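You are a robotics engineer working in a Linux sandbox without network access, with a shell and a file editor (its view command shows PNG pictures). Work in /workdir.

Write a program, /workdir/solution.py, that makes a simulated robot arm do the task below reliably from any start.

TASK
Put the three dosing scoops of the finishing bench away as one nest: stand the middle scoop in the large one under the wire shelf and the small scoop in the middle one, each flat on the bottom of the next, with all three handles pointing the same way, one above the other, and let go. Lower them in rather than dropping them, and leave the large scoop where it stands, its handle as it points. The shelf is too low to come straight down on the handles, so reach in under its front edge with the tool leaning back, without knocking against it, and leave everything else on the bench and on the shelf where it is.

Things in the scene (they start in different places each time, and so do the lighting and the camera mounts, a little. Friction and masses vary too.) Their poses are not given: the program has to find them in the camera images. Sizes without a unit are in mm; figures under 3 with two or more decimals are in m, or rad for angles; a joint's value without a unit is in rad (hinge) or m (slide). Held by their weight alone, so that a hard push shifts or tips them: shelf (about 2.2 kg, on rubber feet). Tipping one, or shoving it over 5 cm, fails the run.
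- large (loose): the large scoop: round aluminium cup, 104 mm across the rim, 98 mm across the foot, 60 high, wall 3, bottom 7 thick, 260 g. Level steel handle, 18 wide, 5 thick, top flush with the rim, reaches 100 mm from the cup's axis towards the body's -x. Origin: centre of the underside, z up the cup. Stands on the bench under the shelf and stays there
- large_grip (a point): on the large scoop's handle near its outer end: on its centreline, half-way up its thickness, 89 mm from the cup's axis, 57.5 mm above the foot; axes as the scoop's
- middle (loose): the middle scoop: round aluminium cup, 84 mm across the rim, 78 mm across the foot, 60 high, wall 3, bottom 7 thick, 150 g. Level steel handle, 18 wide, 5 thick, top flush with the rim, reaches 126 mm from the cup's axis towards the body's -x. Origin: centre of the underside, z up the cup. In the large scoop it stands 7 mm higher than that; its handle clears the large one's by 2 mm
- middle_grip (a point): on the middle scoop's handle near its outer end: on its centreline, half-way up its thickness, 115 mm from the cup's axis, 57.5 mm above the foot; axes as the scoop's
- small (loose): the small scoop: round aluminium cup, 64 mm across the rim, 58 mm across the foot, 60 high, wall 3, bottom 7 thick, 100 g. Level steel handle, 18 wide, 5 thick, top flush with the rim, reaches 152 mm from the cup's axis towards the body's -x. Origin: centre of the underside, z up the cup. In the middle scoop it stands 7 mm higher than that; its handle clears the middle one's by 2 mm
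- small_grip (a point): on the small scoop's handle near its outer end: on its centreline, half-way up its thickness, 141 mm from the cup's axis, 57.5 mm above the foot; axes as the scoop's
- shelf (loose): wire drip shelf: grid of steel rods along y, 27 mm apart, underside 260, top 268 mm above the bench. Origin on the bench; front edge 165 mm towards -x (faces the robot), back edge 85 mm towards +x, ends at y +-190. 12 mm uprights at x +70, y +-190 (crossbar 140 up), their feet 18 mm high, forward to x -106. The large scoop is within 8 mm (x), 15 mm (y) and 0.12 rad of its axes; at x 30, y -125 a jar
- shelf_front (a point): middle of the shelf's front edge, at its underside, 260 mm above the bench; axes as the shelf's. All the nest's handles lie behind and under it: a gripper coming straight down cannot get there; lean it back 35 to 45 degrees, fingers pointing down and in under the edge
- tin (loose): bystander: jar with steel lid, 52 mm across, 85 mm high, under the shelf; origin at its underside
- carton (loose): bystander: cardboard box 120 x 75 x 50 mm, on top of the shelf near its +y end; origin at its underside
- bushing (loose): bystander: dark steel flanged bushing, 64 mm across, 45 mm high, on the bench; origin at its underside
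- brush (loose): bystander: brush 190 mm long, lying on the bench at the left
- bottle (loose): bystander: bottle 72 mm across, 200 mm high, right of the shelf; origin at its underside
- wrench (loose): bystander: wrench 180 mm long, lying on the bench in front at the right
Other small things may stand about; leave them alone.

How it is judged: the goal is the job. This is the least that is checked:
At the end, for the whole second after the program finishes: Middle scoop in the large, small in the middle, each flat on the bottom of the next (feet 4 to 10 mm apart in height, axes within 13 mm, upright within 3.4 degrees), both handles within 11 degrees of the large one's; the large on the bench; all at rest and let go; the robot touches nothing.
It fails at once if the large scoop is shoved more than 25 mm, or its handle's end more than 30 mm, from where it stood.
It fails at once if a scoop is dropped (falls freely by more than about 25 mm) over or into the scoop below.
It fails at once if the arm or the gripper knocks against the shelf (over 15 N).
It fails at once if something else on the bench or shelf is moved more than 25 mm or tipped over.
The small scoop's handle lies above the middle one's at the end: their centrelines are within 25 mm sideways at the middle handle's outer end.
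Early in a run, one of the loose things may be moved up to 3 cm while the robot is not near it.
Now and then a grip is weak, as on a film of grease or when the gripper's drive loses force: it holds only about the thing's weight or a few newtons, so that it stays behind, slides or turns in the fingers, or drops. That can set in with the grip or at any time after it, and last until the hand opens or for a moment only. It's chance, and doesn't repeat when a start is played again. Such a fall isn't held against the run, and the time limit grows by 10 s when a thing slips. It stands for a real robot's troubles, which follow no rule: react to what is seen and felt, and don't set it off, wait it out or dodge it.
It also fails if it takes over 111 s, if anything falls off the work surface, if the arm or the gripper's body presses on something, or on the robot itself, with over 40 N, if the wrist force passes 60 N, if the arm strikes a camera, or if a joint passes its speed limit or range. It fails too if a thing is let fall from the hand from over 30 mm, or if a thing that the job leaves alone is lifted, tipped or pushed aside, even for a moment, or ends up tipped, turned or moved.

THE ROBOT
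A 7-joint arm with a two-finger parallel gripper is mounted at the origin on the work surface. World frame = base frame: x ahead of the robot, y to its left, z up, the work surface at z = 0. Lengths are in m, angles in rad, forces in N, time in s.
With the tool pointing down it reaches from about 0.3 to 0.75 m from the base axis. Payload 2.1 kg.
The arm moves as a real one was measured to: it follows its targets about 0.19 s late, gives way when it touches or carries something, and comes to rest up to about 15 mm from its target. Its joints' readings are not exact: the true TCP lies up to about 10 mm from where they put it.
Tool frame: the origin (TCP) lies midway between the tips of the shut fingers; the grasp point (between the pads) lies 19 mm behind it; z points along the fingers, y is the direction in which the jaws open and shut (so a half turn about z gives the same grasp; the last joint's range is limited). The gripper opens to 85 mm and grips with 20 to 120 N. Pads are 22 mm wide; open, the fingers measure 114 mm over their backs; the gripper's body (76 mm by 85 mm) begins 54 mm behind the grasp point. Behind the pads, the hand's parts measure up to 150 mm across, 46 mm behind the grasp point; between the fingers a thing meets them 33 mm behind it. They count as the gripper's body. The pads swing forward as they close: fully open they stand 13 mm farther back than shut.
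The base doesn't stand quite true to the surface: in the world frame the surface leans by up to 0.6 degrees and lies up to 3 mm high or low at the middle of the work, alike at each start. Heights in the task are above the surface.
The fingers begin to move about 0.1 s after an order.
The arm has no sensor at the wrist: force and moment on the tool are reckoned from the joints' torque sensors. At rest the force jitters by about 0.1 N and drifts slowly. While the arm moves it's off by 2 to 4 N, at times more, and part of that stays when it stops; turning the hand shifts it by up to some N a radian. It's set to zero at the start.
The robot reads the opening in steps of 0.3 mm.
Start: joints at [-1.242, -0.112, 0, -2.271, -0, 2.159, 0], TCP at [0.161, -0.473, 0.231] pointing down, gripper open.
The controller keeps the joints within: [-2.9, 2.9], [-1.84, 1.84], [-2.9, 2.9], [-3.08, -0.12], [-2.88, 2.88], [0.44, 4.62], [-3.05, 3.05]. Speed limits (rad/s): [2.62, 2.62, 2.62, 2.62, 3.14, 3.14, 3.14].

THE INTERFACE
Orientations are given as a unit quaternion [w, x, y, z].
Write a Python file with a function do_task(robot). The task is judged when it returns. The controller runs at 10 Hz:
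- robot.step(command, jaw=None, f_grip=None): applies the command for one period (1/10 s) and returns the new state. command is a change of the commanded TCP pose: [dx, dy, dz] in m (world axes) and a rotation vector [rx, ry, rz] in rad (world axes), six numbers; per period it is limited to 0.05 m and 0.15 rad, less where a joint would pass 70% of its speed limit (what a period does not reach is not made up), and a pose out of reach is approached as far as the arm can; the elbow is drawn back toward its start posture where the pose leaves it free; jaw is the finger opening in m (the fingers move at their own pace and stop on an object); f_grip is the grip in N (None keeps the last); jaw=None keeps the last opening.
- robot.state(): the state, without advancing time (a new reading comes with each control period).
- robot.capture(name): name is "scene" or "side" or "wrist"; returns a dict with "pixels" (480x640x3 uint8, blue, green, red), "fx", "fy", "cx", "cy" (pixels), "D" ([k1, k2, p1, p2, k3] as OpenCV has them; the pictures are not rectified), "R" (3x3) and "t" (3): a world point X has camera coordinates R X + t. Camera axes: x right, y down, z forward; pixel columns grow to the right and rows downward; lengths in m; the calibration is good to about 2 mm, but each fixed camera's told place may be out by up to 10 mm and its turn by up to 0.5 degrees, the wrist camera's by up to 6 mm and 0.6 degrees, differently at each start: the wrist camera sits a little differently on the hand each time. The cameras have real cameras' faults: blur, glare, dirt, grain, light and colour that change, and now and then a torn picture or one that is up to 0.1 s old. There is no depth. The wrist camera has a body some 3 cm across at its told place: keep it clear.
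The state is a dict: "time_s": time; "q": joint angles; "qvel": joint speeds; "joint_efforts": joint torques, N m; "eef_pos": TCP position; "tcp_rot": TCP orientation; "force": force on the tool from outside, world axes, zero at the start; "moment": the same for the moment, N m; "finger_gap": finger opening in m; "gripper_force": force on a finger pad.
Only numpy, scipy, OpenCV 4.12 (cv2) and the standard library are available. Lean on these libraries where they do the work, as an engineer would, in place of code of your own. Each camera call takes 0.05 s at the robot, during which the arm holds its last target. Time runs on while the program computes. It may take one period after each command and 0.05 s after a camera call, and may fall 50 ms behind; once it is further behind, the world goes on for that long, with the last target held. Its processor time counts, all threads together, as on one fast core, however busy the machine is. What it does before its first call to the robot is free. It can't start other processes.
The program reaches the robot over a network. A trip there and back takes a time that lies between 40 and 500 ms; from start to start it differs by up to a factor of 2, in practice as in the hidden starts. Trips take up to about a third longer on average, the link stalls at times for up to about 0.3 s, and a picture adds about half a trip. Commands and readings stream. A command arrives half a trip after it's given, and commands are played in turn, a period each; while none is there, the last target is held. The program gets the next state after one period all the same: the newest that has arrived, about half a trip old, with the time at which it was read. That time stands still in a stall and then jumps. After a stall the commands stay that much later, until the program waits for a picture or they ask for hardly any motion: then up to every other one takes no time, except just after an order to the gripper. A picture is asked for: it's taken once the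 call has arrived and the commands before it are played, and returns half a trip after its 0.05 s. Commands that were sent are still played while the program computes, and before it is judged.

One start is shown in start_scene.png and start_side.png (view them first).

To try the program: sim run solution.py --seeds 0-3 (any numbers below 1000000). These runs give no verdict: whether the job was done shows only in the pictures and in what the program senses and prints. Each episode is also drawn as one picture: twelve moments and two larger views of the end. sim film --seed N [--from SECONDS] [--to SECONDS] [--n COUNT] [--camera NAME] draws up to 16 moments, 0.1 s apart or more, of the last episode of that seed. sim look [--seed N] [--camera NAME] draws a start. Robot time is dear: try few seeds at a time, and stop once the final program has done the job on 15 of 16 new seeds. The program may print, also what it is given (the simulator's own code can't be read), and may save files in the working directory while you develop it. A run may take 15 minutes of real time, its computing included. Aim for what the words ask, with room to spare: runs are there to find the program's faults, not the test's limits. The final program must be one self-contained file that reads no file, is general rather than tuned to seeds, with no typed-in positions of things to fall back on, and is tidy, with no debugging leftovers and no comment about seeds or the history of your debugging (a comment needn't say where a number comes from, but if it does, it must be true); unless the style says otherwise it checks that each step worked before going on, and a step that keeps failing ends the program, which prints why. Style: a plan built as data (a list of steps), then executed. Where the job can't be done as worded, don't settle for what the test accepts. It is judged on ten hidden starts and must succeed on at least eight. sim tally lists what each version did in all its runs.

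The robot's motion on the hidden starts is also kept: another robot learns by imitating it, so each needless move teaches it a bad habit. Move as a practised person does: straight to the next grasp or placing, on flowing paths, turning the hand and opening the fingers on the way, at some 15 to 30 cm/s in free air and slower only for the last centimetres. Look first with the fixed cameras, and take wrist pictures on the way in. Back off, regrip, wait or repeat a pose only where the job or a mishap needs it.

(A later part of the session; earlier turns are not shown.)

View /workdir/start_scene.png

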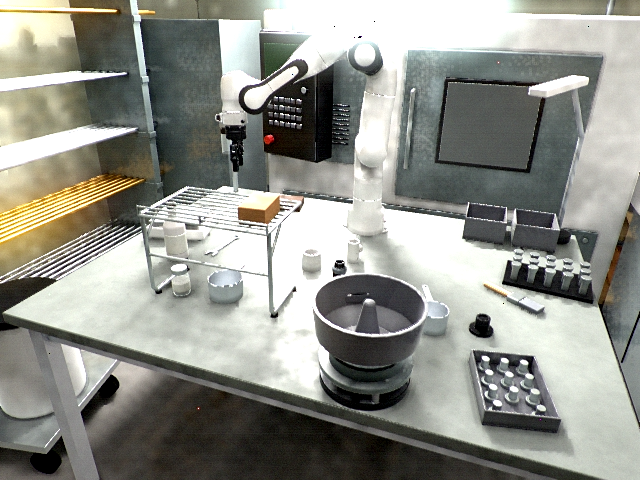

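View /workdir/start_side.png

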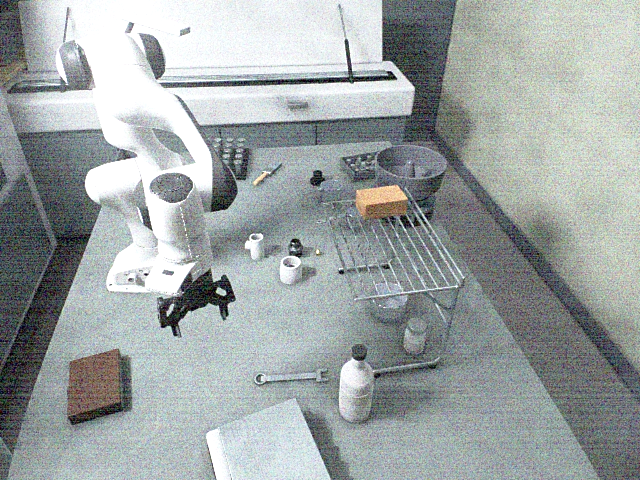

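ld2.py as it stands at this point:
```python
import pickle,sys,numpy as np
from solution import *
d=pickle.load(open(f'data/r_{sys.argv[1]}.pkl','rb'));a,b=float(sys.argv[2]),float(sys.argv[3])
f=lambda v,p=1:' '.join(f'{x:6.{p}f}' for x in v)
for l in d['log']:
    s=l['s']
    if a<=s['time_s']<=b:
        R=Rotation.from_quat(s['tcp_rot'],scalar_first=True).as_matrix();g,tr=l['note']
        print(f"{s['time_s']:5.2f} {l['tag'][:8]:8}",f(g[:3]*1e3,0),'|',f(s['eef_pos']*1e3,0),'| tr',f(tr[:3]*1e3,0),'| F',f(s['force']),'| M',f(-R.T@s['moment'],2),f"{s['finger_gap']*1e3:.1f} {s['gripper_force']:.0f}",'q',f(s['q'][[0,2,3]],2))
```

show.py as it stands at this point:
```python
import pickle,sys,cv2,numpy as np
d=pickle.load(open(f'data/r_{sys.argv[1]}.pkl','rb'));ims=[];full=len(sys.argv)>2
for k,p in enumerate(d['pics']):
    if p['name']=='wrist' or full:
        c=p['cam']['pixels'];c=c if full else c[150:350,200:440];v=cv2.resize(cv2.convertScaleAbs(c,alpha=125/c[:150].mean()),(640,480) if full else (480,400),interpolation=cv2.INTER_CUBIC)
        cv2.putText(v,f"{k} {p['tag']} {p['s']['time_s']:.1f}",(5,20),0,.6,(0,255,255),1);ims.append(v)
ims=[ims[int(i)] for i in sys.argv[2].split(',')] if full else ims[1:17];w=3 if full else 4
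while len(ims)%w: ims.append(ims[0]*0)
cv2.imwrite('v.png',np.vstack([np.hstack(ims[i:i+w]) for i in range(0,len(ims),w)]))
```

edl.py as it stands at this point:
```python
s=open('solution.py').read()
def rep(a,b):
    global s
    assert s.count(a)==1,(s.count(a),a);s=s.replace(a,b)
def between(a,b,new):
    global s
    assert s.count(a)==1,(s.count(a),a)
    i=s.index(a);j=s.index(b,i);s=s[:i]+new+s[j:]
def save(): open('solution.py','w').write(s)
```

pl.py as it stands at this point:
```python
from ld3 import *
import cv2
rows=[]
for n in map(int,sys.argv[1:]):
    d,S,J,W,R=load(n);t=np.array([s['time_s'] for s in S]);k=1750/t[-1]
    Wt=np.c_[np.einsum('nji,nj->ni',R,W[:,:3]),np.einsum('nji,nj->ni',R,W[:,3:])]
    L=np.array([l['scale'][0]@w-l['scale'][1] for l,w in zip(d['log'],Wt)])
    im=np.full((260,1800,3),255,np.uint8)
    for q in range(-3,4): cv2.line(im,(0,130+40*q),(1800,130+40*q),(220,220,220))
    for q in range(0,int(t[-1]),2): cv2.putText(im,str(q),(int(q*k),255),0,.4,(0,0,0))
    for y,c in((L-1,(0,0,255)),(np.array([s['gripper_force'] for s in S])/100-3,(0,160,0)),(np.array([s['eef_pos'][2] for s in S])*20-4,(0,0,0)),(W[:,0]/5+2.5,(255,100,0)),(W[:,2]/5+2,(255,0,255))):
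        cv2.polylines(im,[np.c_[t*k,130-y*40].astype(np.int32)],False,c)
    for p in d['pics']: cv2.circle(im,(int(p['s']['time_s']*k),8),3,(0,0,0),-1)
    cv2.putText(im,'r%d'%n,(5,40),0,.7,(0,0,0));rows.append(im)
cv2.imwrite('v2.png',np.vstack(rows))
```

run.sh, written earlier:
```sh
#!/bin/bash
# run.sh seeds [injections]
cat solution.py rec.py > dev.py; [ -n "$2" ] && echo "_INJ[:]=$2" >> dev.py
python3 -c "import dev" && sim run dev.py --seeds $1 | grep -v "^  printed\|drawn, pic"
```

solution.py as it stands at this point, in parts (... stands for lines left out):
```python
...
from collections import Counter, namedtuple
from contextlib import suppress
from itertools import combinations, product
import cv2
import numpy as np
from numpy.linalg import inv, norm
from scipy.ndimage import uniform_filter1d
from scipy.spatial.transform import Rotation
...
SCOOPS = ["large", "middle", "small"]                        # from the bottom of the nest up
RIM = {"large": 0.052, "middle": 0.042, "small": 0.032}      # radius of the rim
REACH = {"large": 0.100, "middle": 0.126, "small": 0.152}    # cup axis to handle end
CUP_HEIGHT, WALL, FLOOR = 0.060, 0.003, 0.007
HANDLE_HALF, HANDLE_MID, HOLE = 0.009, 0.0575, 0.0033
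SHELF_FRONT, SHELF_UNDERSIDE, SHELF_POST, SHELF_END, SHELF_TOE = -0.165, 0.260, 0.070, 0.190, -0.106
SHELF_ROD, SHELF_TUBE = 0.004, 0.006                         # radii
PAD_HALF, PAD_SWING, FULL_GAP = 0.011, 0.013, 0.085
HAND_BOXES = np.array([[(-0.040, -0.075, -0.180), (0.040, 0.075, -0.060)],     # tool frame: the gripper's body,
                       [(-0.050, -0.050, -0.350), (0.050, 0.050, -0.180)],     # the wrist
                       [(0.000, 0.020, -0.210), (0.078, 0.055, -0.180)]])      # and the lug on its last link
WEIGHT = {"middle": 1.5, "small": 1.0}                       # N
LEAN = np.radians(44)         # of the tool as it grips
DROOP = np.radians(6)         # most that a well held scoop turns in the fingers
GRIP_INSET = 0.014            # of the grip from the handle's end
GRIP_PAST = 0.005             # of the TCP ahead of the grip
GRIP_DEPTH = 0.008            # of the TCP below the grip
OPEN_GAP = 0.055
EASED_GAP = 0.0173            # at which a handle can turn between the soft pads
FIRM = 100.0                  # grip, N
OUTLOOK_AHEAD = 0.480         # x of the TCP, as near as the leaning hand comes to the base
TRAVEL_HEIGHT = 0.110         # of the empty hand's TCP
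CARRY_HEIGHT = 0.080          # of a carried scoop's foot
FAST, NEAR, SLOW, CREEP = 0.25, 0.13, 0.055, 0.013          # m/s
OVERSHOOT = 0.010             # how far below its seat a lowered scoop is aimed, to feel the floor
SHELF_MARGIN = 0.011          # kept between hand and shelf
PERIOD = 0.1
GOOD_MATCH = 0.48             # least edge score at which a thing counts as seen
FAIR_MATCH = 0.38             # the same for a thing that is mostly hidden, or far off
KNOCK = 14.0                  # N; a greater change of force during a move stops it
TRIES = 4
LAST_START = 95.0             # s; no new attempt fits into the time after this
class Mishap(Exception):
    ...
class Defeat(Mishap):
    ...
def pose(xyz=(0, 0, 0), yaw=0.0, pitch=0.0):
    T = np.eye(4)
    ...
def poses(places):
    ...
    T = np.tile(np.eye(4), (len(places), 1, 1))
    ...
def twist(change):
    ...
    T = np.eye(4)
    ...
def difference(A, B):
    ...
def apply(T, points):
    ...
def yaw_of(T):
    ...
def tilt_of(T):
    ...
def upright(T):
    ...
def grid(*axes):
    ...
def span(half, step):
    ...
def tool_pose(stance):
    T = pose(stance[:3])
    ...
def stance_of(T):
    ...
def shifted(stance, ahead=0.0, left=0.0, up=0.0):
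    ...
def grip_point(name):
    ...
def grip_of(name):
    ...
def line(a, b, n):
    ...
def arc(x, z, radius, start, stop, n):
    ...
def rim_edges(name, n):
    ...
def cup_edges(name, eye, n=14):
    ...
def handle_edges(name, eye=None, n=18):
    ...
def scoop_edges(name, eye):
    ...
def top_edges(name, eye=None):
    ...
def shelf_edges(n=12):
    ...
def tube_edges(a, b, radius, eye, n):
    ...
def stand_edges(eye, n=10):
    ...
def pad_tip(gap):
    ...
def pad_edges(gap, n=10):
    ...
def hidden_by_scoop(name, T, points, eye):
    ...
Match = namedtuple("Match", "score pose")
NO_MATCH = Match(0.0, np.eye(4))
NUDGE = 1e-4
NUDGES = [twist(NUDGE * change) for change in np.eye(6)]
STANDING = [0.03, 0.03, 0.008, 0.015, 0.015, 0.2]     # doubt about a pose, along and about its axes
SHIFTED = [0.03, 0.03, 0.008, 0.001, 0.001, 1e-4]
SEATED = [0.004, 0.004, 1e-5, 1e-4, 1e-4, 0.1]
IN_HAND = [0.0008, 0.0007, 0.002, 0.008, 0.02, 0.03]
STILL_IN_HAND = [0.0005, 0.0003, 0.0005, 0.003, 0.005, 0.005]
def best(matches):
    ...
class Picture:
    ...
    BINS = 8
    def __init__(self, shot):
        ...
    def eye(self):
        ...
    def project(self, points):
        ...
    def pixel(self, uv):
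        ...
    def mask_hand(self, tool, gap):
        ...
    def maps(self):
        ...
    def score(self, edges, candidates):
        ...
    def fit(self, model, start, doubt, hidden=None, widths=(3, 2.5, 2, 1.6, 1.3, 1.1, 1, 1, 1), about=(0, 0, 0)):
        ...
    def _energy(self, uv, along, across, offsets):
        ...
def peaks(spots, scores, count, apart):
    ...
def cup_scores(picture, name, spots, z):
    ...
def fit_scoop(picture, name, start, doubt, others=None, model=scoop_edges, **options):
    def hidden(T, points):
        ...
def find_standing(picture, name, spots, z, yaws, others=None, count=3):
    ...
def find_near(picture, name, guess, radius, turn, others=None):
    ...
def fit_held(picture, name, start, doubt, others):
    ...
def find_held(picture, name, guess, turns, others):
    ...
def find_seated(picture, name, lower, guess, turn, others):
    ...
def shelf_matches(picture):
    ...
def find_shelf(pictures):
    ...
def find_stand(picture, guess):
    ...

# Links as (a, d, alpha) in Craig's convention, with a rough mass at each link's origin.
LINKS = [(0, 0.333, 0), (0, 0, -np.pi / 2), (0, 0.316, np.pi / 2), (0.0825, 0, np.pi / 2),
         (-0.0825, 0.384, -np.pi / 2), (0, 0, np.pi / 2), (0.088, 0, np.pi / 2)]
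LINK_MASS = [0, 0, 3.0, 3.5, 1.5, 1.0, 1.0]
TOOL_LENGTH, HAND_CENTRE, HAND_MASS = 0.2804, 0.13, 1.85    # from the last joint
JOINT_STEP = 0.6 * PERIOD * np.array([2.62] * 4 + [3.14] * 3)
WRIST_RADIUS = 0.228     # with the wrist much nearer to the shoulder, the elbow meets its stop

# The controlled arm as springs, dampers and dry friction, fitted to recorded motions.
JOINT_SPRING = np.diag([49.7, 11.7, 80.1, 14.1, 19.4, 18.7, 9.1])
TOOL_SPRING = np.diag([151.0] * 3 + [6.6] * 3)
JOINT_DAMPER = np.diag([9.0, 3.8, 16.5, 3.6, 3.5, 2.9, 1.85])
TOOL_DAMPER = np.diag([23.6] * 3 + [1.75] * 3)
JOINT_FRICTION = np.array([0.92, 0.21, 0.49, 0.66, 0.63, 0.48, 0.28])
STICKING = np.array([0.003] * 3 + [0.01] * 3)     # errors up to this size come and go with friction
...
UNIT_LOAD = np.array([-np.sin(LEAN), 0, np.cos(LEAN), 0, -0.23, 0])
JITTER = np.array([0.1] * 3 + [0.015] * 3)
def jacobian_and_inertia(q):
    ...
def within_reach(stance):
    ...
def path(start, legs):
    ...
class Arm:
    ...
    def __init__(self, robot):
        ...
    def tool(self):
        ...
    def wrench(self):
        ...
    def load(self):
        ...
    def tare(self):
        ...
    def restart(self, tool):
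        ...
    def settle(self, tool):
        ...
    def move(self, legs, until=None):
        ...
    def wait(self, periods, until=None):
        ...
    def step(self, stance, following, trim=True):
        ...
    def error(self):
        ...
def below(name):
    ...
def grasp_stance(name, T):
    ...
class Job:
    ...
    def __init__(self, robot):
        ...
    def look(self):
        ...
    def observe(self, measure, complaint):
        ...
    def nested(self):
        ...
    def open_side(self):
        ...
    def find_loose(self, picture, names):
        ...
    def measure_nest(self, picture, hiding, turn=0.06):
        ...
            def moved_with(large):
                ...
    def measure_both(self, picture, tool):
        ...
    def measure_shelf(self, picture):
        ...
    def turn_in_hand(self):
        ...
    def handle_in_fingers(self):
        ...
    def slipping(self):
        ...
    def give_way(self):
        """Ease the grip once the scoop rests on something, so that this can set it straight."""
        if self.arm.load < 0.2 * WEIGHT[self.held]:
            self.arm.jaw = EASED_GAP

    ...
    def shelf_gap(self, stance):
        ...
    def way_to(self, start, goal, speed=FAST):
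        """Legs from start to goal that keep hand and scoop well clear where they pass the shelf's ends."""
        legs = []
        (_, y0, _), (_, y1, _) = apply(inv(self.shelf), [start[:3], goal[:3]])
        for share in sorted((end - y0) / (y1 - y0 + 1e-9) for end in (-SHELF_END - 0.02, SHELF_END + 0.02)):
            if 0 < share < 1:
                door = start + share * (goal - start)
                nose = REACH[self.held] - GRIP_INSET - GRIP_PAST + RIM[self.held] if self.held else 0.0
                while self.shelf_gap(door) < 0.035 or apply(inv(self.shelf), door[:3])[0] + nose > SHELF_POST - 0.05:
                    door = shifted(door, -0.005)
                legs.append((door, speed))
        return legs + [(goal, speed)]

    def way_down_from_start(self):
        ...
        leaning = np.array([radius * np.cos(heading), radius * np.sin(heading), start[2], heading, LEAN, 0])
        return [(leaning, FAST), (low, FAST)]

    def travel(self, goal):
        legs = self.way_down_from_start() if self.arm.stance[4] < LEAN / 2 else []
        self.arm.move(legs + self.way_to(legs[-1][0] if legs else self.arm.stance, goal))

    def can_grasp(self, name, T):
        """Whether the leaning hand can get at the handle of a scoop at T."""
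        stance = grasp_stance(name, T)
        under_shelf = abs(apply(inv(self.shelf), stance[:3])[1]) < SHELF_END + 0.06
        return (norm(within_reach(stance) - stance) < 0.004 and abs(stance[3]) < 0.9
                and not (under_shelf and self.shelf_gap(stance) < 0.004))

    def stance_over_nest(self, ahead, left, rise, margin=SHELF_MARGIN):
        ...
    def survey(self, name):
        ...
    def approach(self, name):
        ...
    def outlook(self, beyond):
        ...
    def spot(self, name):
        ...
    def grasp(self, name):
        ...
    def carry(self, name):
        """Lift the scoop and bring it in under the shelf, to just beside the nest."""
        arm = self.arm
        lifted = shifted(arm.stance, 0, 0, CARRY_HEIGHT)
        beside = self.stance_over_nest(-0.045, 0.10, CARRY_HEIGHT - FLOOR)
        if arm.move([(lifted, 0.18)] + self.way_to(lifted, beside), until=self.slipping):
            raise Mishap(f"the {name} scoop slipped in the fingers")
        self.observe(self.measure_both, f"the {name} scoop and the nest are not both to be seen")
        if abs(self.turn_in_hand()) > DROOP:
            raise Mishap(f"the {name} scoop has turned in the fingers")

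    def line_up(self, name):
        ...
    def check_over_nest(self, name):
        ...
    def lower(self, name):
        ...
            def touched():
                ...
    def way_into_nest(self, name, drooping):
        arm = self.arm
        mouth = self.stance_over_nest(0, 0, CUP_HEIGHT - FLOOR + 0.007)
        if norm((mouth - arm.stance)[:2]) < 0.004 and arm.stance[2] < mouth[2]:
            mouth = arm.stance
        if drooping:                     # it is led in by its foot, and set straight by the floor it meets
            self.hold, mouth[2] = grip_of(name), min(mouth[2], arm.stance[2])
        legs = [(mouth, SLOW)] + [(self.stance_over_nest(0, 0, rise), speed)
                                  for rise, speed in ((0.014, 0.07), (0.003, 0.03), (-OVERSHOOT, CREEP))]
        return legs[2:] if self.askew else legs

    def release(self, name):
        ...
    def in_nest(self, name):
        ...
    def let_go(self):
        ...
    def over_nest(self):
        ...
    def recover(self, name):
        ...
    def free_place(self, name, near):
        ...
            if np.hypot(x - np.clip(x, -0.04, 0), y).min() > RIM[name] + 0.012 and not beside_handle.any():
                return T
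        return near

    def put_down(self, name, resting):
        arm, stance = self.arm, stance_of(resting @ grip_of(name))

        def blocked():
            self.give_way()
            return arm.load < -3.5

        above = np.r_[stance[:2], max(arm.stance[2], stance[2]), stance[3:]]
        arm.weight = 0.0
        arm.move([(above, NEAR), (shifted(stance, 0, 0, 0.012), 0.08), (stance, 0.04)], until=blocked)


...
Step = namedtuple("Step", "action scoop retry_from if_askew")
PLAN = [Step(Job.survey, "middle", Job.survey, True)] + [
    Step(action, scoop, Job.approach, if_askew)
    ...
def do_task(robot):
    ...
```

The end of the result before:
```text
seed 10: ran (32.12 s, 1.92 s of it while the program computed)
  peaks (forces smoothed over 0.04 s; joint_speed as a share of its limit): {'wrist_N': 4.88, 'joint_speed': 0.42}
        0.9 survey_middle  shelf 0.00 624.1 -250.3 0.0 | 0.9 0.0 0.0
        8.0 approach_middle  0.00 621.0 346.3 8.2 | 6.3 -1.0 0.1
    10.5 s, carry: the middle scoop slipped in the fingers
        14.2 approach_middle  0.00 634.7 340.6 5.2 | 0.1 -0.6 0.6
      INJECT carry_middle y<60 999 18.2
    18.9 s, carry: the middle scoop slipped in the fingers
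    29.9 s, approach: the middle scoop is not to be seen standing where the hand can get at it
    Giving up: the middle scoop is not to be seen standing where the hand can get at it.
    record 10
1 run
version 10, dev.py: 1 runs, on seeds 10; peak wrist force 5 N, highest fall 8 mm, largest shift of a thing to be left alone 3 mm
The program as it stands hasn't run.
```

```bash
cd /workdir && python3 ld2.py 10 9.6 12 | cut -c1-175; python3 ld2.py 10 18 23 | cut -c1-175; python3 -c "
import pickle
d=pickle.load(open('data/r_10.pkl','rb'));print([(k,p['tag'],round(p['s']['time_s'],1)) for k,p in enumerate(d['pics'])])"; python3 show.py 10 5,6,8,10,12,-1
```

View /workdir/v.png

```text
 9.64 grasp_mi    515    335     58 |    514    334     59 | tr     -1      1     -0 | F    0.6   -1.5   -1.6 | M  -0.40   0.68   0.04 54.9 0 q   1.03  -0.13  -2.32
 9.74 grasp_mi    515    335     58 |    514    334     58 | tr     -1      1     -0 | F    0.9   -1.8   -0.6 | M  -0.35   0.86   0.21 45.5 0 q   1.06  -0.15  -2.32
 9.82 grasp_mi    515    335     58 |    513    334     58 | tr     -1      1     -0 | F    0.7   -1.7   -0.5 | M  -0.32   0.88   0.20 34.2 0 q   1.07  -0.17  -2.33
 9.89 grasp_mi    515    335     58 |    513    334     59 | tr     -1      1     -0 | F    0.4   -1.5   -0.2 | M  -0.23   0.92   0.16 22.9 0 q   1.08  -0.18  -2.33
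10.04 grasp_mi    515    335     58 |    513    334     59 | tr     -1      1     -0 | F    0.9   -1.4   -0.3 | M  -0.28   0.93   0.24 13.8 98 q   1.11  -0.21  -2.34
10.12 carry_mi    515    335     62 |    513    334     59 | tr     -1      1     -0 | F    0.7   -1.3   -0.2 | M  -0.24   0.96   0.21 13.8 98 q   1.12  -0.22  -2.34
10.24 carry_mi    515    335     69 |    513    334     59 | tr     -0      1     -0 | F    1.3   -1.4   -0.7 | M  -0.36   0.97   0.25 17.7 8 q   1.14  -0.24  -2.34
10.32 carry_mi    515    335     73 |    513    334     59 | tr     -0      1     -0 | F    1.1   -1.2   -0.3 | M  -0.33   0.95   0.24 17.9 3 q   1.15  -0.26  -2.35
10.43 carry_mi    515    335     75 |    514    333     60 | tr     -0      1     -0 | F   -0.0   -1.0   -3.1 | M  -0.41   0.98   0.07 17.9 3 q   1.18  -0.29  -2.35
10.53 carry_mi    515    335     75 |    518    331     73 | tr     -0      1     -0 | F    2.2   -1.9   -2.1 | M  -0.49   0.87   0.28 17.9 0 q   1.25  -0.36  -2.35
10.64 carry_mi    516    334     74 |    520    335     91 | tr     -0      1     -0 | F    2.2   -2.1    2.2 | M  -0.59   0.56   0.35 1.4 0 q   1.32  -0.42  -2.35
10.72 carry_mi    517    333     72 |    518    339     92 | tr     -0      1     -0 | F    3.1   -1.6    0.6 | M  -0.65   0.75   0.51 0.0 0 q   1.32  -0.42  -2.35
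10.82 carry_mi    517    332     68 |    515    338     88 | tr     -0      1     -1 | F    2.0   -2.7    1.3 | M  -0.34   1.18   0.59 0.0 0 q   1.32  -0.42  -2.36
10.92 carry_mi    518    331     63 |    514    336     83 | tr     -0      1     -1 | F    0.9   -1.9    1.2 | M  -0.28   1.07   0.39 0.0 0 q   1.32  -0.42  -2.37
11.04 carry_mi    519    331     59 |    514    334     74 | tr     -0      1     -1 | F   -0.0   -2.2   -0.5 | M  -0.36   0.88   0.21 7.2 0 q   1.31  -0.42  -2.37
11.12 carry_mi    519    331     55 |    515    331     68 | tr     -0      1     -1 | F    1.5   -1.2    1.3 | M  -0.30   0.91   0.33 17.1 0 q   1.29  -0.41  -2.37
11.12 carry_mi    519    331     52 |    515    331     68 | tr     -0      1     -1 | F    1.5   -1.2    1.3 | M  -0.30   0.91   0.33 17.1 0 q   1.29  -0.41  -2.37
11.12 carry_mi    519    331     50 |    515    331     68 | tr     -0      1     -1 | F    1.5   -1.2    1.3 | M  -0.30   0.91   0.33 17.1 0 q   1.29  -0.41  -2.37
11.43 carry_mi    519    331     50 |    518    327     51 | tr     -0      1     -1 | F    1.2   -2.4    1.3 | M  -0.33   1.07   0.47 17.4 0 q   1.27  -0.41  -2.37
11.53 carry_mi    519    331     49 |    518    327     50 | tr     -0      1     -1 | F    1.4   -2.6    1.6 | M  -0.38   1.10   0.56 17.4 0 q   1.27  -0.41  -2.37
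11.62 carry_mi    518    327     50 |    518    327     50 | tr     -0      2     -1 | F    1.6   -2.5    2.0 | M  -0.34   1.05   0.54 17.4 0 q   1.27  -0.41  -2.37
11.74 carry_mi    518    327     50 |    518    329     50 | tr     -0      2     -1 | F    1.8   -2.6    0.6 | M  -0.46   0.85   0.46 17.4 0 q   1.27  -0.41  -2.37
11.81 carry_mi    518    327     50 |    518    330     50 | tr     -0      2     -1 | F    1.3   -2.3    0.2 | M  -0.40   0.81   0.33 17.4 0 q   1.27  -0.41  -2.37
11.94 carry_mi    517    327     51 |    518    332     50 | tr     -0      2     -1 | F    0.8   -2.2    0.1 | M  -0.37   0.82   0.28 17.4 0 q   1.27  -0.41  -2.37
18.12 carry_mi    491     69    130 |    502    115    130 | tr      0      1      1 | F    1.7   -1.2   -1.8 | M  -0.39   1.31   0.24 13.5 100 q   1.56  -1.16  -2.86
18.22 carry_mi    488     44    130 |    498     93    128 | tr      0      1      1 | F    1.9   -0.8   -1.9 | M  -0.34   1.30   0.20 13.5 100 q   1.48  -1.15  -2.89
18.32 carry_mi    485     19    129 |    493     68    127 | tr      0      1      1 | F    1.6   -0.9   -1.2 | M  -0.27   1.39   0.23 13.5 100 q   1.37  -1.14  -2.92
18.40 carry_mi    481     -6    129 |    490     50    126 | tr      0      1      1 | F    1.0   -1.3   -1.7 | M  -0.20   1.33   0.15 13.5 100 q   1.30  -1.14  -2.94
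18.52 carry_mi    478    -30    128 |    485     23    127 | tr     -0      1      1 | F    1.9   -1.7   -2.3 | M  -0.50   1.24   0.29 13.5 100 q   1.18  -1.14  -2.96
18.59 carry_mi    476    -55    128 |    482      9    127 | tr     -0      1      1 | F    0.8   -0.9   -2.2 | M  -0.32   1.18   0.11 17.4 14 q   1.11  -1.15  -2.96
18.67 carry_mi    474    -70    128 |    481     -8    129 | tr      0      1      1 | F    2.3   -2.0   -0.3 | M  -0.33   0.96   0.36 17.9 1 q   1.04  -1.16  -2.97
18.82 carry_mi    474    -77    127 |    477    -42    134 | tr      0      1      1 | F    0.3    2.1    0.1 | M  -1.29   0.77  -0.02 17.9 13 q   0.86  -1.16  -2.95
18.91 carry_mi    474    -77    127 |    478    -58    139 | tr      0      1      1 | F    0.7    3.1    0.7 | M  -2.07   0.20  -0.15 17.9 21 q   0.77  -1.15  -2.93
19.00 carry_mi    474    -76    127 |    481    -72    143 | tr      0      1      1 | F    2.8    0.5    3.7 | M  -1.96  -0.17   0.03 17.9 23 q   0.69  -1.13  -2.90
19.09 carry_mi    474    -72    127 |    482    -78    144 | tr     -0      1      1 | F    1.7   -0.7   -0.3 | M  -0.74   0.77   0.12 17.9 12 q   0.66  -1.11  -2.90
19.21 carry_mi    475    -66    127 |    481    -76    141 | tr     -0      1      1 | F    1.2   -0.4    0.9 | M  -0.75   0.90   0.27 17.9 11 q   0.65  -1.10  -2.90
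19.32 carry_mi    475    -56    127 |    480    -73    137 | tr     -1      1      0 | F    1.1   -1.2    3.5 | M  -0.74   0.81   0.38 17.9 13 q   0.66  -1.09  -2.90
19.39 carry_mi    476    -45    127 |    479    -68    135 | tr     -1      1     -0 | F   -0.6   -3.4    5.4 | M  -0.72  -0.07   0.41 17.9 12 q   0.69  -1.09  -2.91
19.51 carry_mi    477    -38    127 |    479    -59    133 | tr     -1      1     -0 | F   -0.1   -3.0    1.6 | M  -0.51   0.59   0.31 17.9 9 q   0.73  -1.09  -2.93
19.59 carry_mi    477    -35    127 |    478    -52    130 | tr     -1      1     -0 | F    0.9   -2.2    0.1 | M  -0.38   0.78   0.29 17.9 8 q   0.77  -1.09  -2.94
19.72 carry_mi    477    -35    127 |    478    -39    128 | tr     -1      1     -0 | F    0.4   -3.8    0.8 | M  -0.25   0.89   0.46 17.9 4 q   0.83  -1.09  -2.95
19.81 carry_mi    478    -39    128 |    478    -29    126 | tr     -1      1     -0 | F    0.7   -1.4    0.6 | M  -0.33   0.91   0.39 17.9 5 q   0.87  -1.08  -2.96
19.88 carry_mi    478    -39    128 |    478    -25    125 | tr     -1      1     -0 | F    0.8   -1.4   -0.2 | M  -0.51   0.78   0.35 17.9 5 q   0.88  -1.08  -2.96
20.02 carry_mi    478    -39    128 |    478    -26    125 | tr     -1      1     -0 | F    1.3   -1.4   -0.4 | M  -0.55   0.82   0.29 17.9 4 q   0.88  -1.08  -2.96
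20.09 carry_mi    477    -39    128 |    478    -29    125 | tr     -1      1     -0 | F    1.4   -0.7   -0.5 | M  -0.35   0.92   0.23 20.4 0 q   0.87  -1.08  -2.96
20.22 carry_mi    476    -39    128 |    477    -37    125 | tr     -1      1     -0 | F    0.8   -2.5    0.8 | M  -0.19   1.06   0.34 38.6 0 q   0.86  -1.08  -2.96
20.32 carry_mi    475    -40    128 |    476    -39    125 | tr     -1      1     -0 | F    0.6   -1.0   -0.3 | M  -0.20   0.92   0.12 54.1 0 q   0.85  -1.08  -2.96
20.43 carry_mi    474    -40    128 |    476    -39    125 | tr     -1      1      0 | F    0.9   -0.4    0.3 | M  -0.12   0.97   0.11 54.9 0 q   0.84  -1.08  -2.96
20.52 carry_mi    473    -40    128 |    475    -39    125 | tr     -1      1      0 | F    2.4   -1.0    0.3 | M  -0.36   0.95   0.34 54.9 0 q   0.84  -1.08  -2.96
20.61 carry_mi    473    -40    128 |    472    -39    124 | tr     -1      1      1 | F    1.1   -1.9    0.1 | M  -0.35   0.97   0.32 54.9 0 q   0.84  -1.08  -2.97
20.71 carry_mi    473    -40    128 |    471    -40    124 | tr     -1      1      1 | F    1.0   -1.7   -0.0 | M  -0.31   0.98   0.29 54.9 0 q   0.84  -1.08  -2.98
20.82 carry_mi    473    -40    128 |    470    -41    124 | tr     -1      1      1 | F    1.7   -2.3   -0.4 | M  -0.43   0.88   0.34 54.9 0 q   0.84  -1.08  -2.98
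20.90 carry_mi    473    -40    128 |    470    -40    123 | tr     -1      1      2 | F    2.1   -2.3   -0.2 | M  -0.53   0.88   0.43 54.9 0 q   0.84  -1.08  -2.98
21.00 approach    472    -37    125 |    469    -40    123 | tr     -0      1      2 | F    1.7   -2.4   -0.1 | M  -0.46   0.92   0.40 54.9 0 q   0.84  -1.08  -2.98
21.12 approach    472    -31    121 |    469    -40    123 | tr      0      1      3 | F    1.4   -2.2    0.0 | M  -0.40   0.94   0.37 54.9 0 q   0.84  -1.08  -2.98
21.22 approach    470    -24    116 |    469    -40    123 | tr      0      1      3 | F    1.5   -2.3   -0.0 | M  -0.41   0.95   0.39 54.9 0 q   0.83  -1.08  -2.98
21.32 approach    469    -17    111 |    469    -38    123 | tr      1      1      3 | F    1.2   -4.1   -0.4 | M  -0.41   0.77   0.33 54.9 0 q   0.83  -1.08  -2.98
21.43 approach    468    -11    107 |    470    -29    121 | tr      1      1      3 | F    1.8   -3.2   -0.1 | M  -0.54   0.81   0.43 54.9 0 q   0.83  -1.05  -2.98
21.48 approach    468     -8    105 |    469    -22    118 | tr      1      1      3 | F    2.0   -2.8   -0.4 | M  -0.59   0.84   0.45 54.9 0 q   0.83  -1.03  -2.98
21.58 approach    468     -8    104 |    467    -13    112 | tr      1      1      3 | F    2.0   -3.3    1.1 | M  -0.52   1.16   0.71 54.9 0 q   0.83  -1.00  -2.98
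22.83 approach    466     -1    107 |    466     -6    106 | tr      2      0      2 | F    1.4   -2.3   -0.2 | M  -0.40   0.92   0.35 54.9 0 q   0.84  -0.98  -2.98
22.94 approach    468      9    107 |    466     -6    106 | tr      2      0      2 | F    1.2   -2.3   -0.1 | M  -0.38   0.93   0.34 54.9 0 q   0.84  -0.98  -2.98
[(0, 'survey_middle', 0.2), (1, 'survey_middle', 0.6), (2, 'survey_middle', 0.9), (3, 'approach_middle', 6.0), (4, 'approach_middle', 8.0), (5, 'approach_middle', 14.2), (6, 'approach_middle', 22.0), (7, 'approach_middle', 22.6), (8, 'approach_middle', 24.2), (9, 'approach_middle', 24.7), (10, 'approach_middle', 26.5), (11, 'approach_middle', 27.0), (12, 'approach_middle', 29.4), (13, 'approach_middle', 29.9), (14, 'end', 30.4), (15, 'end', 30.7)]
```

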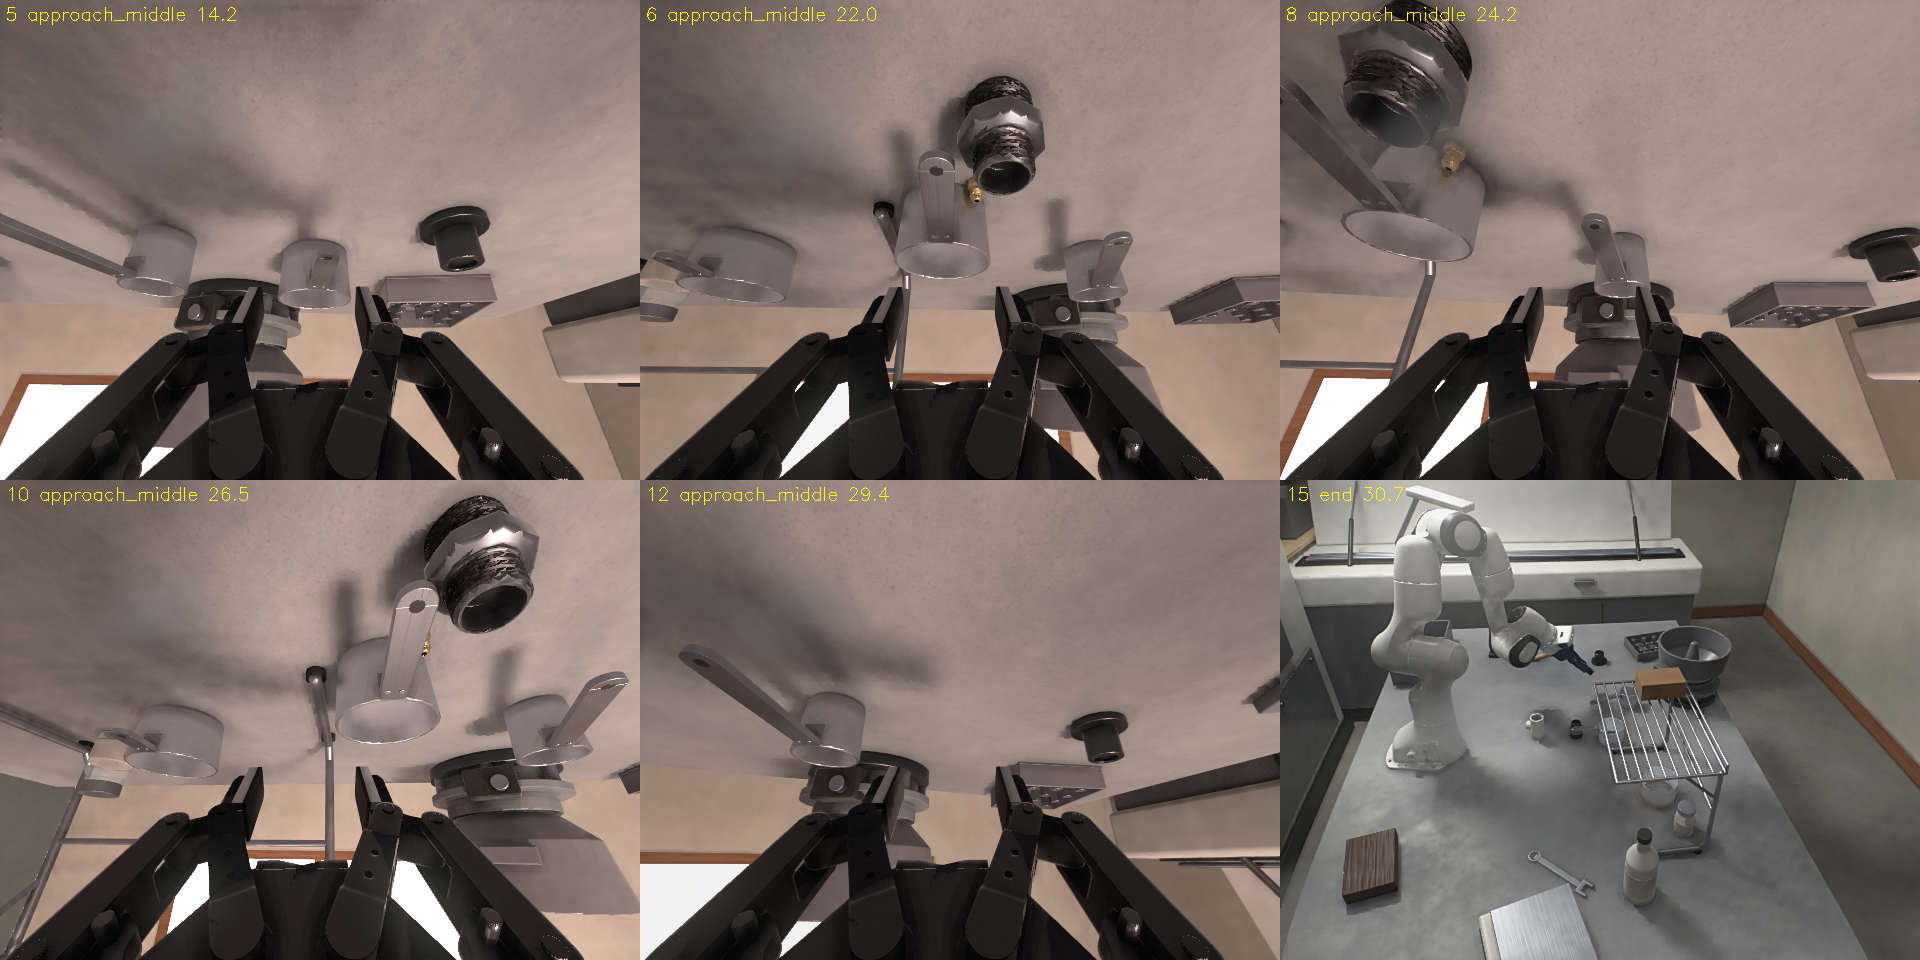

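```bash
cd /workdir && python3 - <<'E'
from edl import *
rep("CARRY_HEIGHT = 0.080          # of a carried scoop's foot\n","LOW_CARRY, HIGH_CARRY = 0.045, 0.080     # height of a carried scoop's foot: over the bench, over a scoop\n")
rep("WRIST_RADIUS = 0.228 ","WRIST_RADIUS = 0.220 ")
between("        arm = self.arm\n        lifted","        if arm.move([(lifted",'''        arm = self.arm
        beside = self.stance_over_nest(-0.045, 0.10, HIGH_CARRY - FLOOR)
        lifted = shifted(arm.stance, up=LOW_CARRY if self.way_is_free(name) else HIGH_CARRY)
''')
rep('''    def can_grasp(self''','''    def way_is_free(self, name):
        """Whether the other loose scoops are known to stand well beyond this one, seen from the shelf."""
        def out(scoop):
            return self.open_side() * apply(inv(self.shelf), self.scoops[scoop][:3, 3])[1]
        return all(other in self.scoops and out(other) > out(name) + 0.08
                   for other in SCOOPS if other != name and other not in self.nest)

    def can_grasp(self''')
rep("                nose = REACH","                door[2] = start[2]\n                nose = REACH")
rep("        if self.arm.load < 0.2 * WEIGHT[self.held]:","        if self.arm.load < 0.2 * WEIGHT[self.held] and self.arm.state[\"gripper_force\"] > 0.5 * FIRM:")
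rep('''        def blocked():
            self.give_way()
            return arm.load < -3.5
''','''        def done():
            self.give_way()
            return not self.handle_in_fingers() or arm.load < -3.5 and arm.state["eef_pos"][2] < stance[2] + 0.025
''')
rep("until=blocked)","until=done)")
save()
E
./run.sh 10 "[('carry_small','y<40',999)];_ASK.update(middle=-.25,small=.3)";python3 pl.py 11; sim tally | tail -2
```

```text
seed 10: ran (49.16 s, 2.69 s of it while the program computed)
  peaks (forces smoothed over 0.04 s; joint_speed as a share of its limit): {'wrist_N': 4.02, 'joint_speed': 0.47}
        0.9 survey_middle  shelf 0.00 624.1 -250.3 0.0 | 0.9 0.0 0.0
        8.0 approach_middle  0.00 620.5 346.4 8.3 | 6.2 -0.5 0.3
        13.6 carry_middle h61,h70,h64,h61,h70,h63 held-lower 0.00 -51.4 100.9 78.4 | 2.6 0.9 0.4
               hold 0.00 -108.3 0.1 54.5 | 0.1 -45.0 -0.3
               large 0.00 623.1 -254.9 -4.2 | -2.0 -0.1 0.2
               large in shelf 0.00 5.7 3.5 -1.8 | -4.1 0.1 -0.3
            gap 31.8 lean 44.2
        15.5 line_up_middle h70,h70,h61,h64 held-lower 0.00 -1.1 0.8 78.7 | -0.4 -2.6 0.2
               hold 0.00 -108.0 0.1 54.4 | -0.0 -44.8 -0.3
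               large 0.00 620.0 -255.0 -3.3 | -1.3 -0.4 -0.7
               large in shelf 0.00 0.5 6.5 0.4 | -3.7 0.2 -1.3
            gap 14.9 lean 47.7
    19.8 s, release: the middle scoop does not sit flat and in line in the large one
        19.8 approach_middle s62 0.00 613.8 -252.3 9.1 | -14.4 -0.6 -0.6
        25.9 release_middle s67 large 0.00 621.3 -257.2 -1.2 | -1.3 -0.4 -0.6
               middle 0.00 2.6 -2.3 7.0 | -1.5 -0.0 0.0
        28.6 approach_small  0.00 610.6 173.5 5.4 | 21.3 -1.1 0.7
      INJECT carry_small y<40 999 31.5
    32.3 s, carry: the small scoop slipped in the fingers
    46.9 s, approach: the small scoop is not to be seen standing where the hand can get at it
    Giving up: the small scoop is not to be seen standing where the hand can get at it.
    record 11
1 run
version 11, dev.py: 1 runs, on seeds 10; peak wrist force 4 N, highest fall 1 mm, largest shift of a thing to be left alone 5 mm
The program as it stands hasn't run.
```

```bash
cd /workdir && python3 ld2.py 11 31.3 37 | cut -c1-175; python3 -c "
import pickle
d=pickle.load(open('data/r_11.pkl','rb'));print([(k,p['tag'],round(p['s']['time_s'],1)) for k,p in enumerate(d['pics'])])"; python3 show.py 11 10,12,14,16,-2,-1
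```

View /workdir/v.png

```text
31.32 carry_sm    481     86     98 |    488    123     78 | tr      1     -1      3 | F    2.2   -0.6   -2.3 | M  -0.60   1.01   0.21 13.2 98 q  -0.16   0.31  -2.86
31.41 carry_sm    478     64    100 |    488    115     91 | tr      1     -1      3 | F    1.8   -1.5   -0.5 | M  -0.53   1.11   0.32 13.2 98 q  -0.18   0.30  -2.88
31.51 carry_sm    474     39    100 |    486    100    100 | tr      1     -1      3 | F    1.3   -1.4   -0.6 | M  -0.47   1.10   0.24 13.2 98 q  -0.20   0.28  -2.90
31.61 carry_sm    471     15    100 |    482     79    102 | tr      1     -1      2 | F    2.0    0.1   -0.6 | M  -0.42   1.16   0.25 13.2 98 q  -0.23   0.25  -2.92
31.70 carry_sm    467    -10    100 |    478     56     99 | tr      1     -1      2 | F    1.7   -0.0   -1.8 | M  -0.34   1.26   0.16 13.2 98 q  -0.26   0.22  -2.93
31.82 carry_sm    463    -34    102 |    473     24     97 | tr      1     -1      2 | F    1.9   -0.6   -0.4 | M  -0.20   1.39   0.31 13.2 98 q  -0.31   0.18  -2.95
31.89 carry_sm    460    -58    105 |    470      4     97 | tr      1     -1      2 | F    1.5   -1.4   -1.8 | M  -0.36   1.22   0.23 15.7 39 q  -0.34   0.15  -2.96
32.02 carry_sm    456    -82    110 |    465    -27     99 | tr      1     -1      2 | F   -0.2   -2.0   -1.3 | M  -0.41   1.15   0.18 17.9 1 q  -0.40   0.11  -2.96
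32.09 carry_sm    454    -97    113 |    463    -44    103 | tr      1     -1      2 | F    0.9   -1.7   -0.7 | M  -0.36   0.99   0.25 17.9 2 q  -0.43   0.09  -2.96
32.22 carry_sm    453   -104    114 |    459    -70    110 | tr      1     -1      2 | F    2.1    0.7   -1.2 | M  -1.57   0.65   0.30 17.9 15 q  -0.49   0.05  -2.96
32.29 carry_sm    453   -104    114 |    458    -82    116 | tr      1     -1      2 | F    1.8    1.9    0.5 | M  -1.97   0.52   0.36 17.9 21 q  -0.52   0.03  -2.96
32.41 carry_sm    454   -105    114 |    458   -100    125 | tr      1     -1      2 | F    1.1   -0.2    2.2 | M  -1.31   0.31   0.13 17.9 18 q  -0.55   0.01  -2.95
32.48 carry_sm    454   -109    114 |    458   -107    127 | tr      0     -1      2 | F    2.2   -0.8    1.0 | M  -0.86   0.27   0.10 17.9 11 q  -0.56   0.00  -2.94
32.60 carry_sm    455   -114    114 |    458   -108    127 | tr      0     -1      2 | F    0.0   -0.3    2.0 | M  -0.78   0.52   0.13 17.9 12 q  -0.56   0.00  -2.94
32.68 carry_sm    457   -121    111 |    458   -106    127 | tr      0     -1      2 | F    0.3   -0.3    2.7 | M  -0.75   0.60   0.24 17.9 11 q  -0.56   0.00  -2.94
32.81 carry_sm    458   -126    107 |    459   -106    124 | tr     -0     -1      1 | F    1.3    0.1    2.5 | M  -1.14   0.52   0.37 17.9 13 q  -0.56   0.00  -2.93
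32.90 carry_sm    458   -130    101 |    461   -109    121 | tr     -1     -1      1 | F    0.7    0.6    2.4 | M  -0.92   0.54   0.22 17.9 11 q  -0.58  -0.00  -2.92
33.00 carry_sm    459   -131     94 |    463   -116    116 | tr     -1     -1      1 | F    1.7   -1.3    1.0 | M  -0.64   0.72   0.35 17.9 5 q  -0.60  -0.01  -2.89
33.11 carry_sm    459   -131     86 |    462   -126    108 | tr     -1     -1      0 | F    1.1   -1.6   -0.2 | M  -0.35   0.84   0.22 17.9 0 q  -0.62  -0.01  -2.87
33.21 carry_sm    459   -131     78 |    460   -131    100 | tr     -1     -1      0 | F    1.7   -3.1    0.7 | M  -0.31   1.03   0.47 17.9 1 q  -0.63  -0.01  -2.86
33.32 carry_sm    459   -131     71 |    458   -133     91 | tr     -1     -1      0 | F    1.3   -1.7    1.0 | M  -0.41   1.07   0.45 17.9 2 q  -0.64  -0.01  -2.85
33.42 carry_sm    459   -131     64 |    457   -133     82 | tr     -1     -1      0 | F    0.8   -1.7    0.1 | M  -0.42   0.97   0.33 17.9 2 q  -0.64  -0.01  -2.85
33.51 carry_sm    459   -131     59 |    457   -132     75 | tr     -1     -1      0 | F    1.5   -1.9   -1.0 | M  -0.66   0.80   0.37 17.9 2 q  -0.64   0.00  -2.85
33.61 carry_sm    459   -131     55 |    457   -130     68 | tr     -1     -1      0 | F    1.8   -1.8    1.2 | M  -0.33   1.14   0.51 17.9 0 q  -0.63   0.01  -2.84
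33.68 carry_sm    459   -131     52 |    458   -130     64 | tr     -1     -1      0 | F    1.2   -2.1    0.4 | M  -0.31   1.04   0.40 17.9 0 q  -0.63   0.02  -2.84
33.81 carry_sm    459   -131     50 |    457   -132     57 | tr     -1     -1      0 | F    1.1   -2.6   -0.2 | M  -0.37   0.95   0.37 17.9 0 q  -0.63   0.02  -2.83
33.91 carry_sm    459   -131     50 |    457   -132     54 | tr     -1     -1      0 | F    2.2   -2.5    0.8 | M  -0.40   1.10   0.57 17.9 0 q  -0.64   0.02  -2.83
33.98 carry_sm    459   -131     49 |    457   -132     52 | tr     -1     -1      0 | F    2.3   -2.5    0.9 | M  -0.42   1.11   0.59 17.9 0 q  -0.64   0.03  -2.83
34.12 carry_sm    457   -132     52 |    456   -131     50 | tr     -1     -1      0 | F    1.4   -2.2    1.5 | M  -0.23   1.23   0.52 3.3 0 q  -0.65   0.04  -2.83
34.20 carry_sm    457   -132     52 |    456   -131     49 | tr     -1     -1      0 | F    1.4   -2.2    1.3 | M  -0.25   1.19   0.52 0.0 0 q  -0.66   0.05  -2.83
34.32 carry_sm    457   -132     52 |    457   -131     50 | tr     -1     -1      0 | F    1.6   -2.4    1.6 | M  -0.27   1.16   0.54 0.0 0 q  -0.67   0.06  -2.83
34.41 carry_sm    456   -132     53 |    457   -132     50 | tr     -1     -1      0 | F    1.2   -2.8    0.5 | M  -0.37   1.03   0.46 0.0 0 q  -0.68   0.07  -2.83
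34.49 carry_sm    453   -132     56 |    457   -132     51 | tr     -1     -1      1 | F    1.3   -3.4    0.3 | M  -0.48   0.95   0.51 10.8 0 q  -0.68   0.07  -2.83
34.62 carry_sm    449   -132     60 |    458   -132     51 | tr     -1     -1      1 | F    1.3   -3.3    0.0 | M  -0.48   0.96   0.48 29.5 0 q  -0.69   0.08  -2.83
34.72 carry_sm    443   -133     67 |    458   -132     51 | tr     -1     -1      1 | F    1.5   -3.4   -0.3 | M  -0.51   0.91   0.47 44.4 0 q  -0.70   0.09  -2.83
34.78 carry_sm    435   -133     76 |    457   -131     51 | tr     -1     -1      1 | F    2.0   -2.0   -0.6 | M  -0.35   0.96   0.35 54.1 0 q  -0.70   0.09  -2.83
34.92 carry_sm    427   -134     86 |    451   -131     59 | tr     -1     -1      1 | F    1.7   -0.8   -1.1 | M  -0.34   0.86   0.17 54.9 0 q  -0.73   0.11  -2.86
35.02 carry_sm    419   -134     95 |    445   -132     68 | tr     -1     -1      1 | F    1.8   -2.5   -0.8 | M  -0.46   0.89   0.38 54.9 0 q  -0.76   0.11  -2.88
35.12 carry_sm    412   -135    103 |    437   -133     79 | tr     -1     -1      1 | F    2.0   -2.0   -1.1 | M  -0.52   0.76   0.29 54.9 0 q  -0.79   0.11  -2.91
35.22 carry_sm    407   -135    109 |    428   -133     90 | tr     -1     -1      1 | F    1.6   -2.6   -0.5 | M  -0.53   0.81   0.38 54.9 0 q  -0.82   0.11  -2.93
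35.31 carry_sm    404   -135    113 |    421   -133     98 | tr     -1     -1      1 | F    1.1   -2.2   -0.1 | M  -0.40   0.85   0.30 54.9 0 q  -0.85   0.10  -2.95
35.41 carry_sm    402   -135    115 |    413   -133    105 | tr     -1     -1      1 | F    0.7   -2.0   -0.6 | M  -0.41   0.78   0.20 54.9 0 q  -0.87   0.09  -2.97
35.51 carry_sm    402   -135    115 |    407   -133    109 | tr     -1     -1      1 | F    2.8   -1.5    0.1 | M  -0.52   0.88   0.46 54.9 0 q  -0.88   0.08  -2.98
35.61 approach    406   -135    113 |    403   -134    111 | tr     -1     -1      1 | F    2.6   -2.1   -0.0 | M  -0.54   0.88   0.46 54.9 0 q  -0.89   0.08  -2.99
35.71 approach    412   -135    111 |    402   -134    111 | tr     -1     -1      1 | F    2.9   -2.2   -0.8 | M  -0.61   0.82   0.47 54.9 0 q  -0.90   0.07  -2.99
35.80 approach    418   -134    109 |    402   -134    111 | tr     -1     -1      1 | F    2.8   -1.8   -0.4 | M  -0.50   0.85   0.43 54.9 0 q  -0.90   0.07  -2.99
35.92 approach    424   -134    106 |    402   -134    111 | tr     -1     -2      1 | F    2.6   -1.9   -0.2 | M  -0.51   0.88   0.46 54.9 0 q  -0.90   0.07  -2.99
36.02 approach    427   -133    105 |    405   -136    111 | tr     -1     -2      1 | F    0.8   -2.6    0.0 | M  -0.42   0.91   0.38 54.9 0 q  -0.89   0.08  -2.98
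36.11 approach    429   -133    104 |    413   -136    110 | tr     -1     -2      1 | F    0.9   -2.3    0.8 | M  -0.25   1.03   0.37 54.9 0 q  -0.88   0.10  -2.97
[(0, 'survey_middle', 0.2), (1, 'survey_middle', 0.6), (2, 'survey_middle', 0.9), (3, 'approach_middle', 6.0), (4, 'approach_middle', 8.0), (5, 'carry_middle', 13.6), (6, 'line_up_middle', 15.5), (7, 'release_middle', 19.8), (8, 'release_middle', 25.9), (9, 'approach_small', 28.6), (10, 'approach_small', 36.5), (11, 'approach_small', 37.0), (12, 'approach_small', 39.1), (13, 'approach_small', 39.6), (14, 'approach_small', 41.3), (15, 'approach_small', 41.8), (16, 'approach_small', 44.0), (17, 'approach_small', 44.6), (18, 'approach_small', 46.9), (19, 'end', 47.4), (20, 'end', 47.8)]
```

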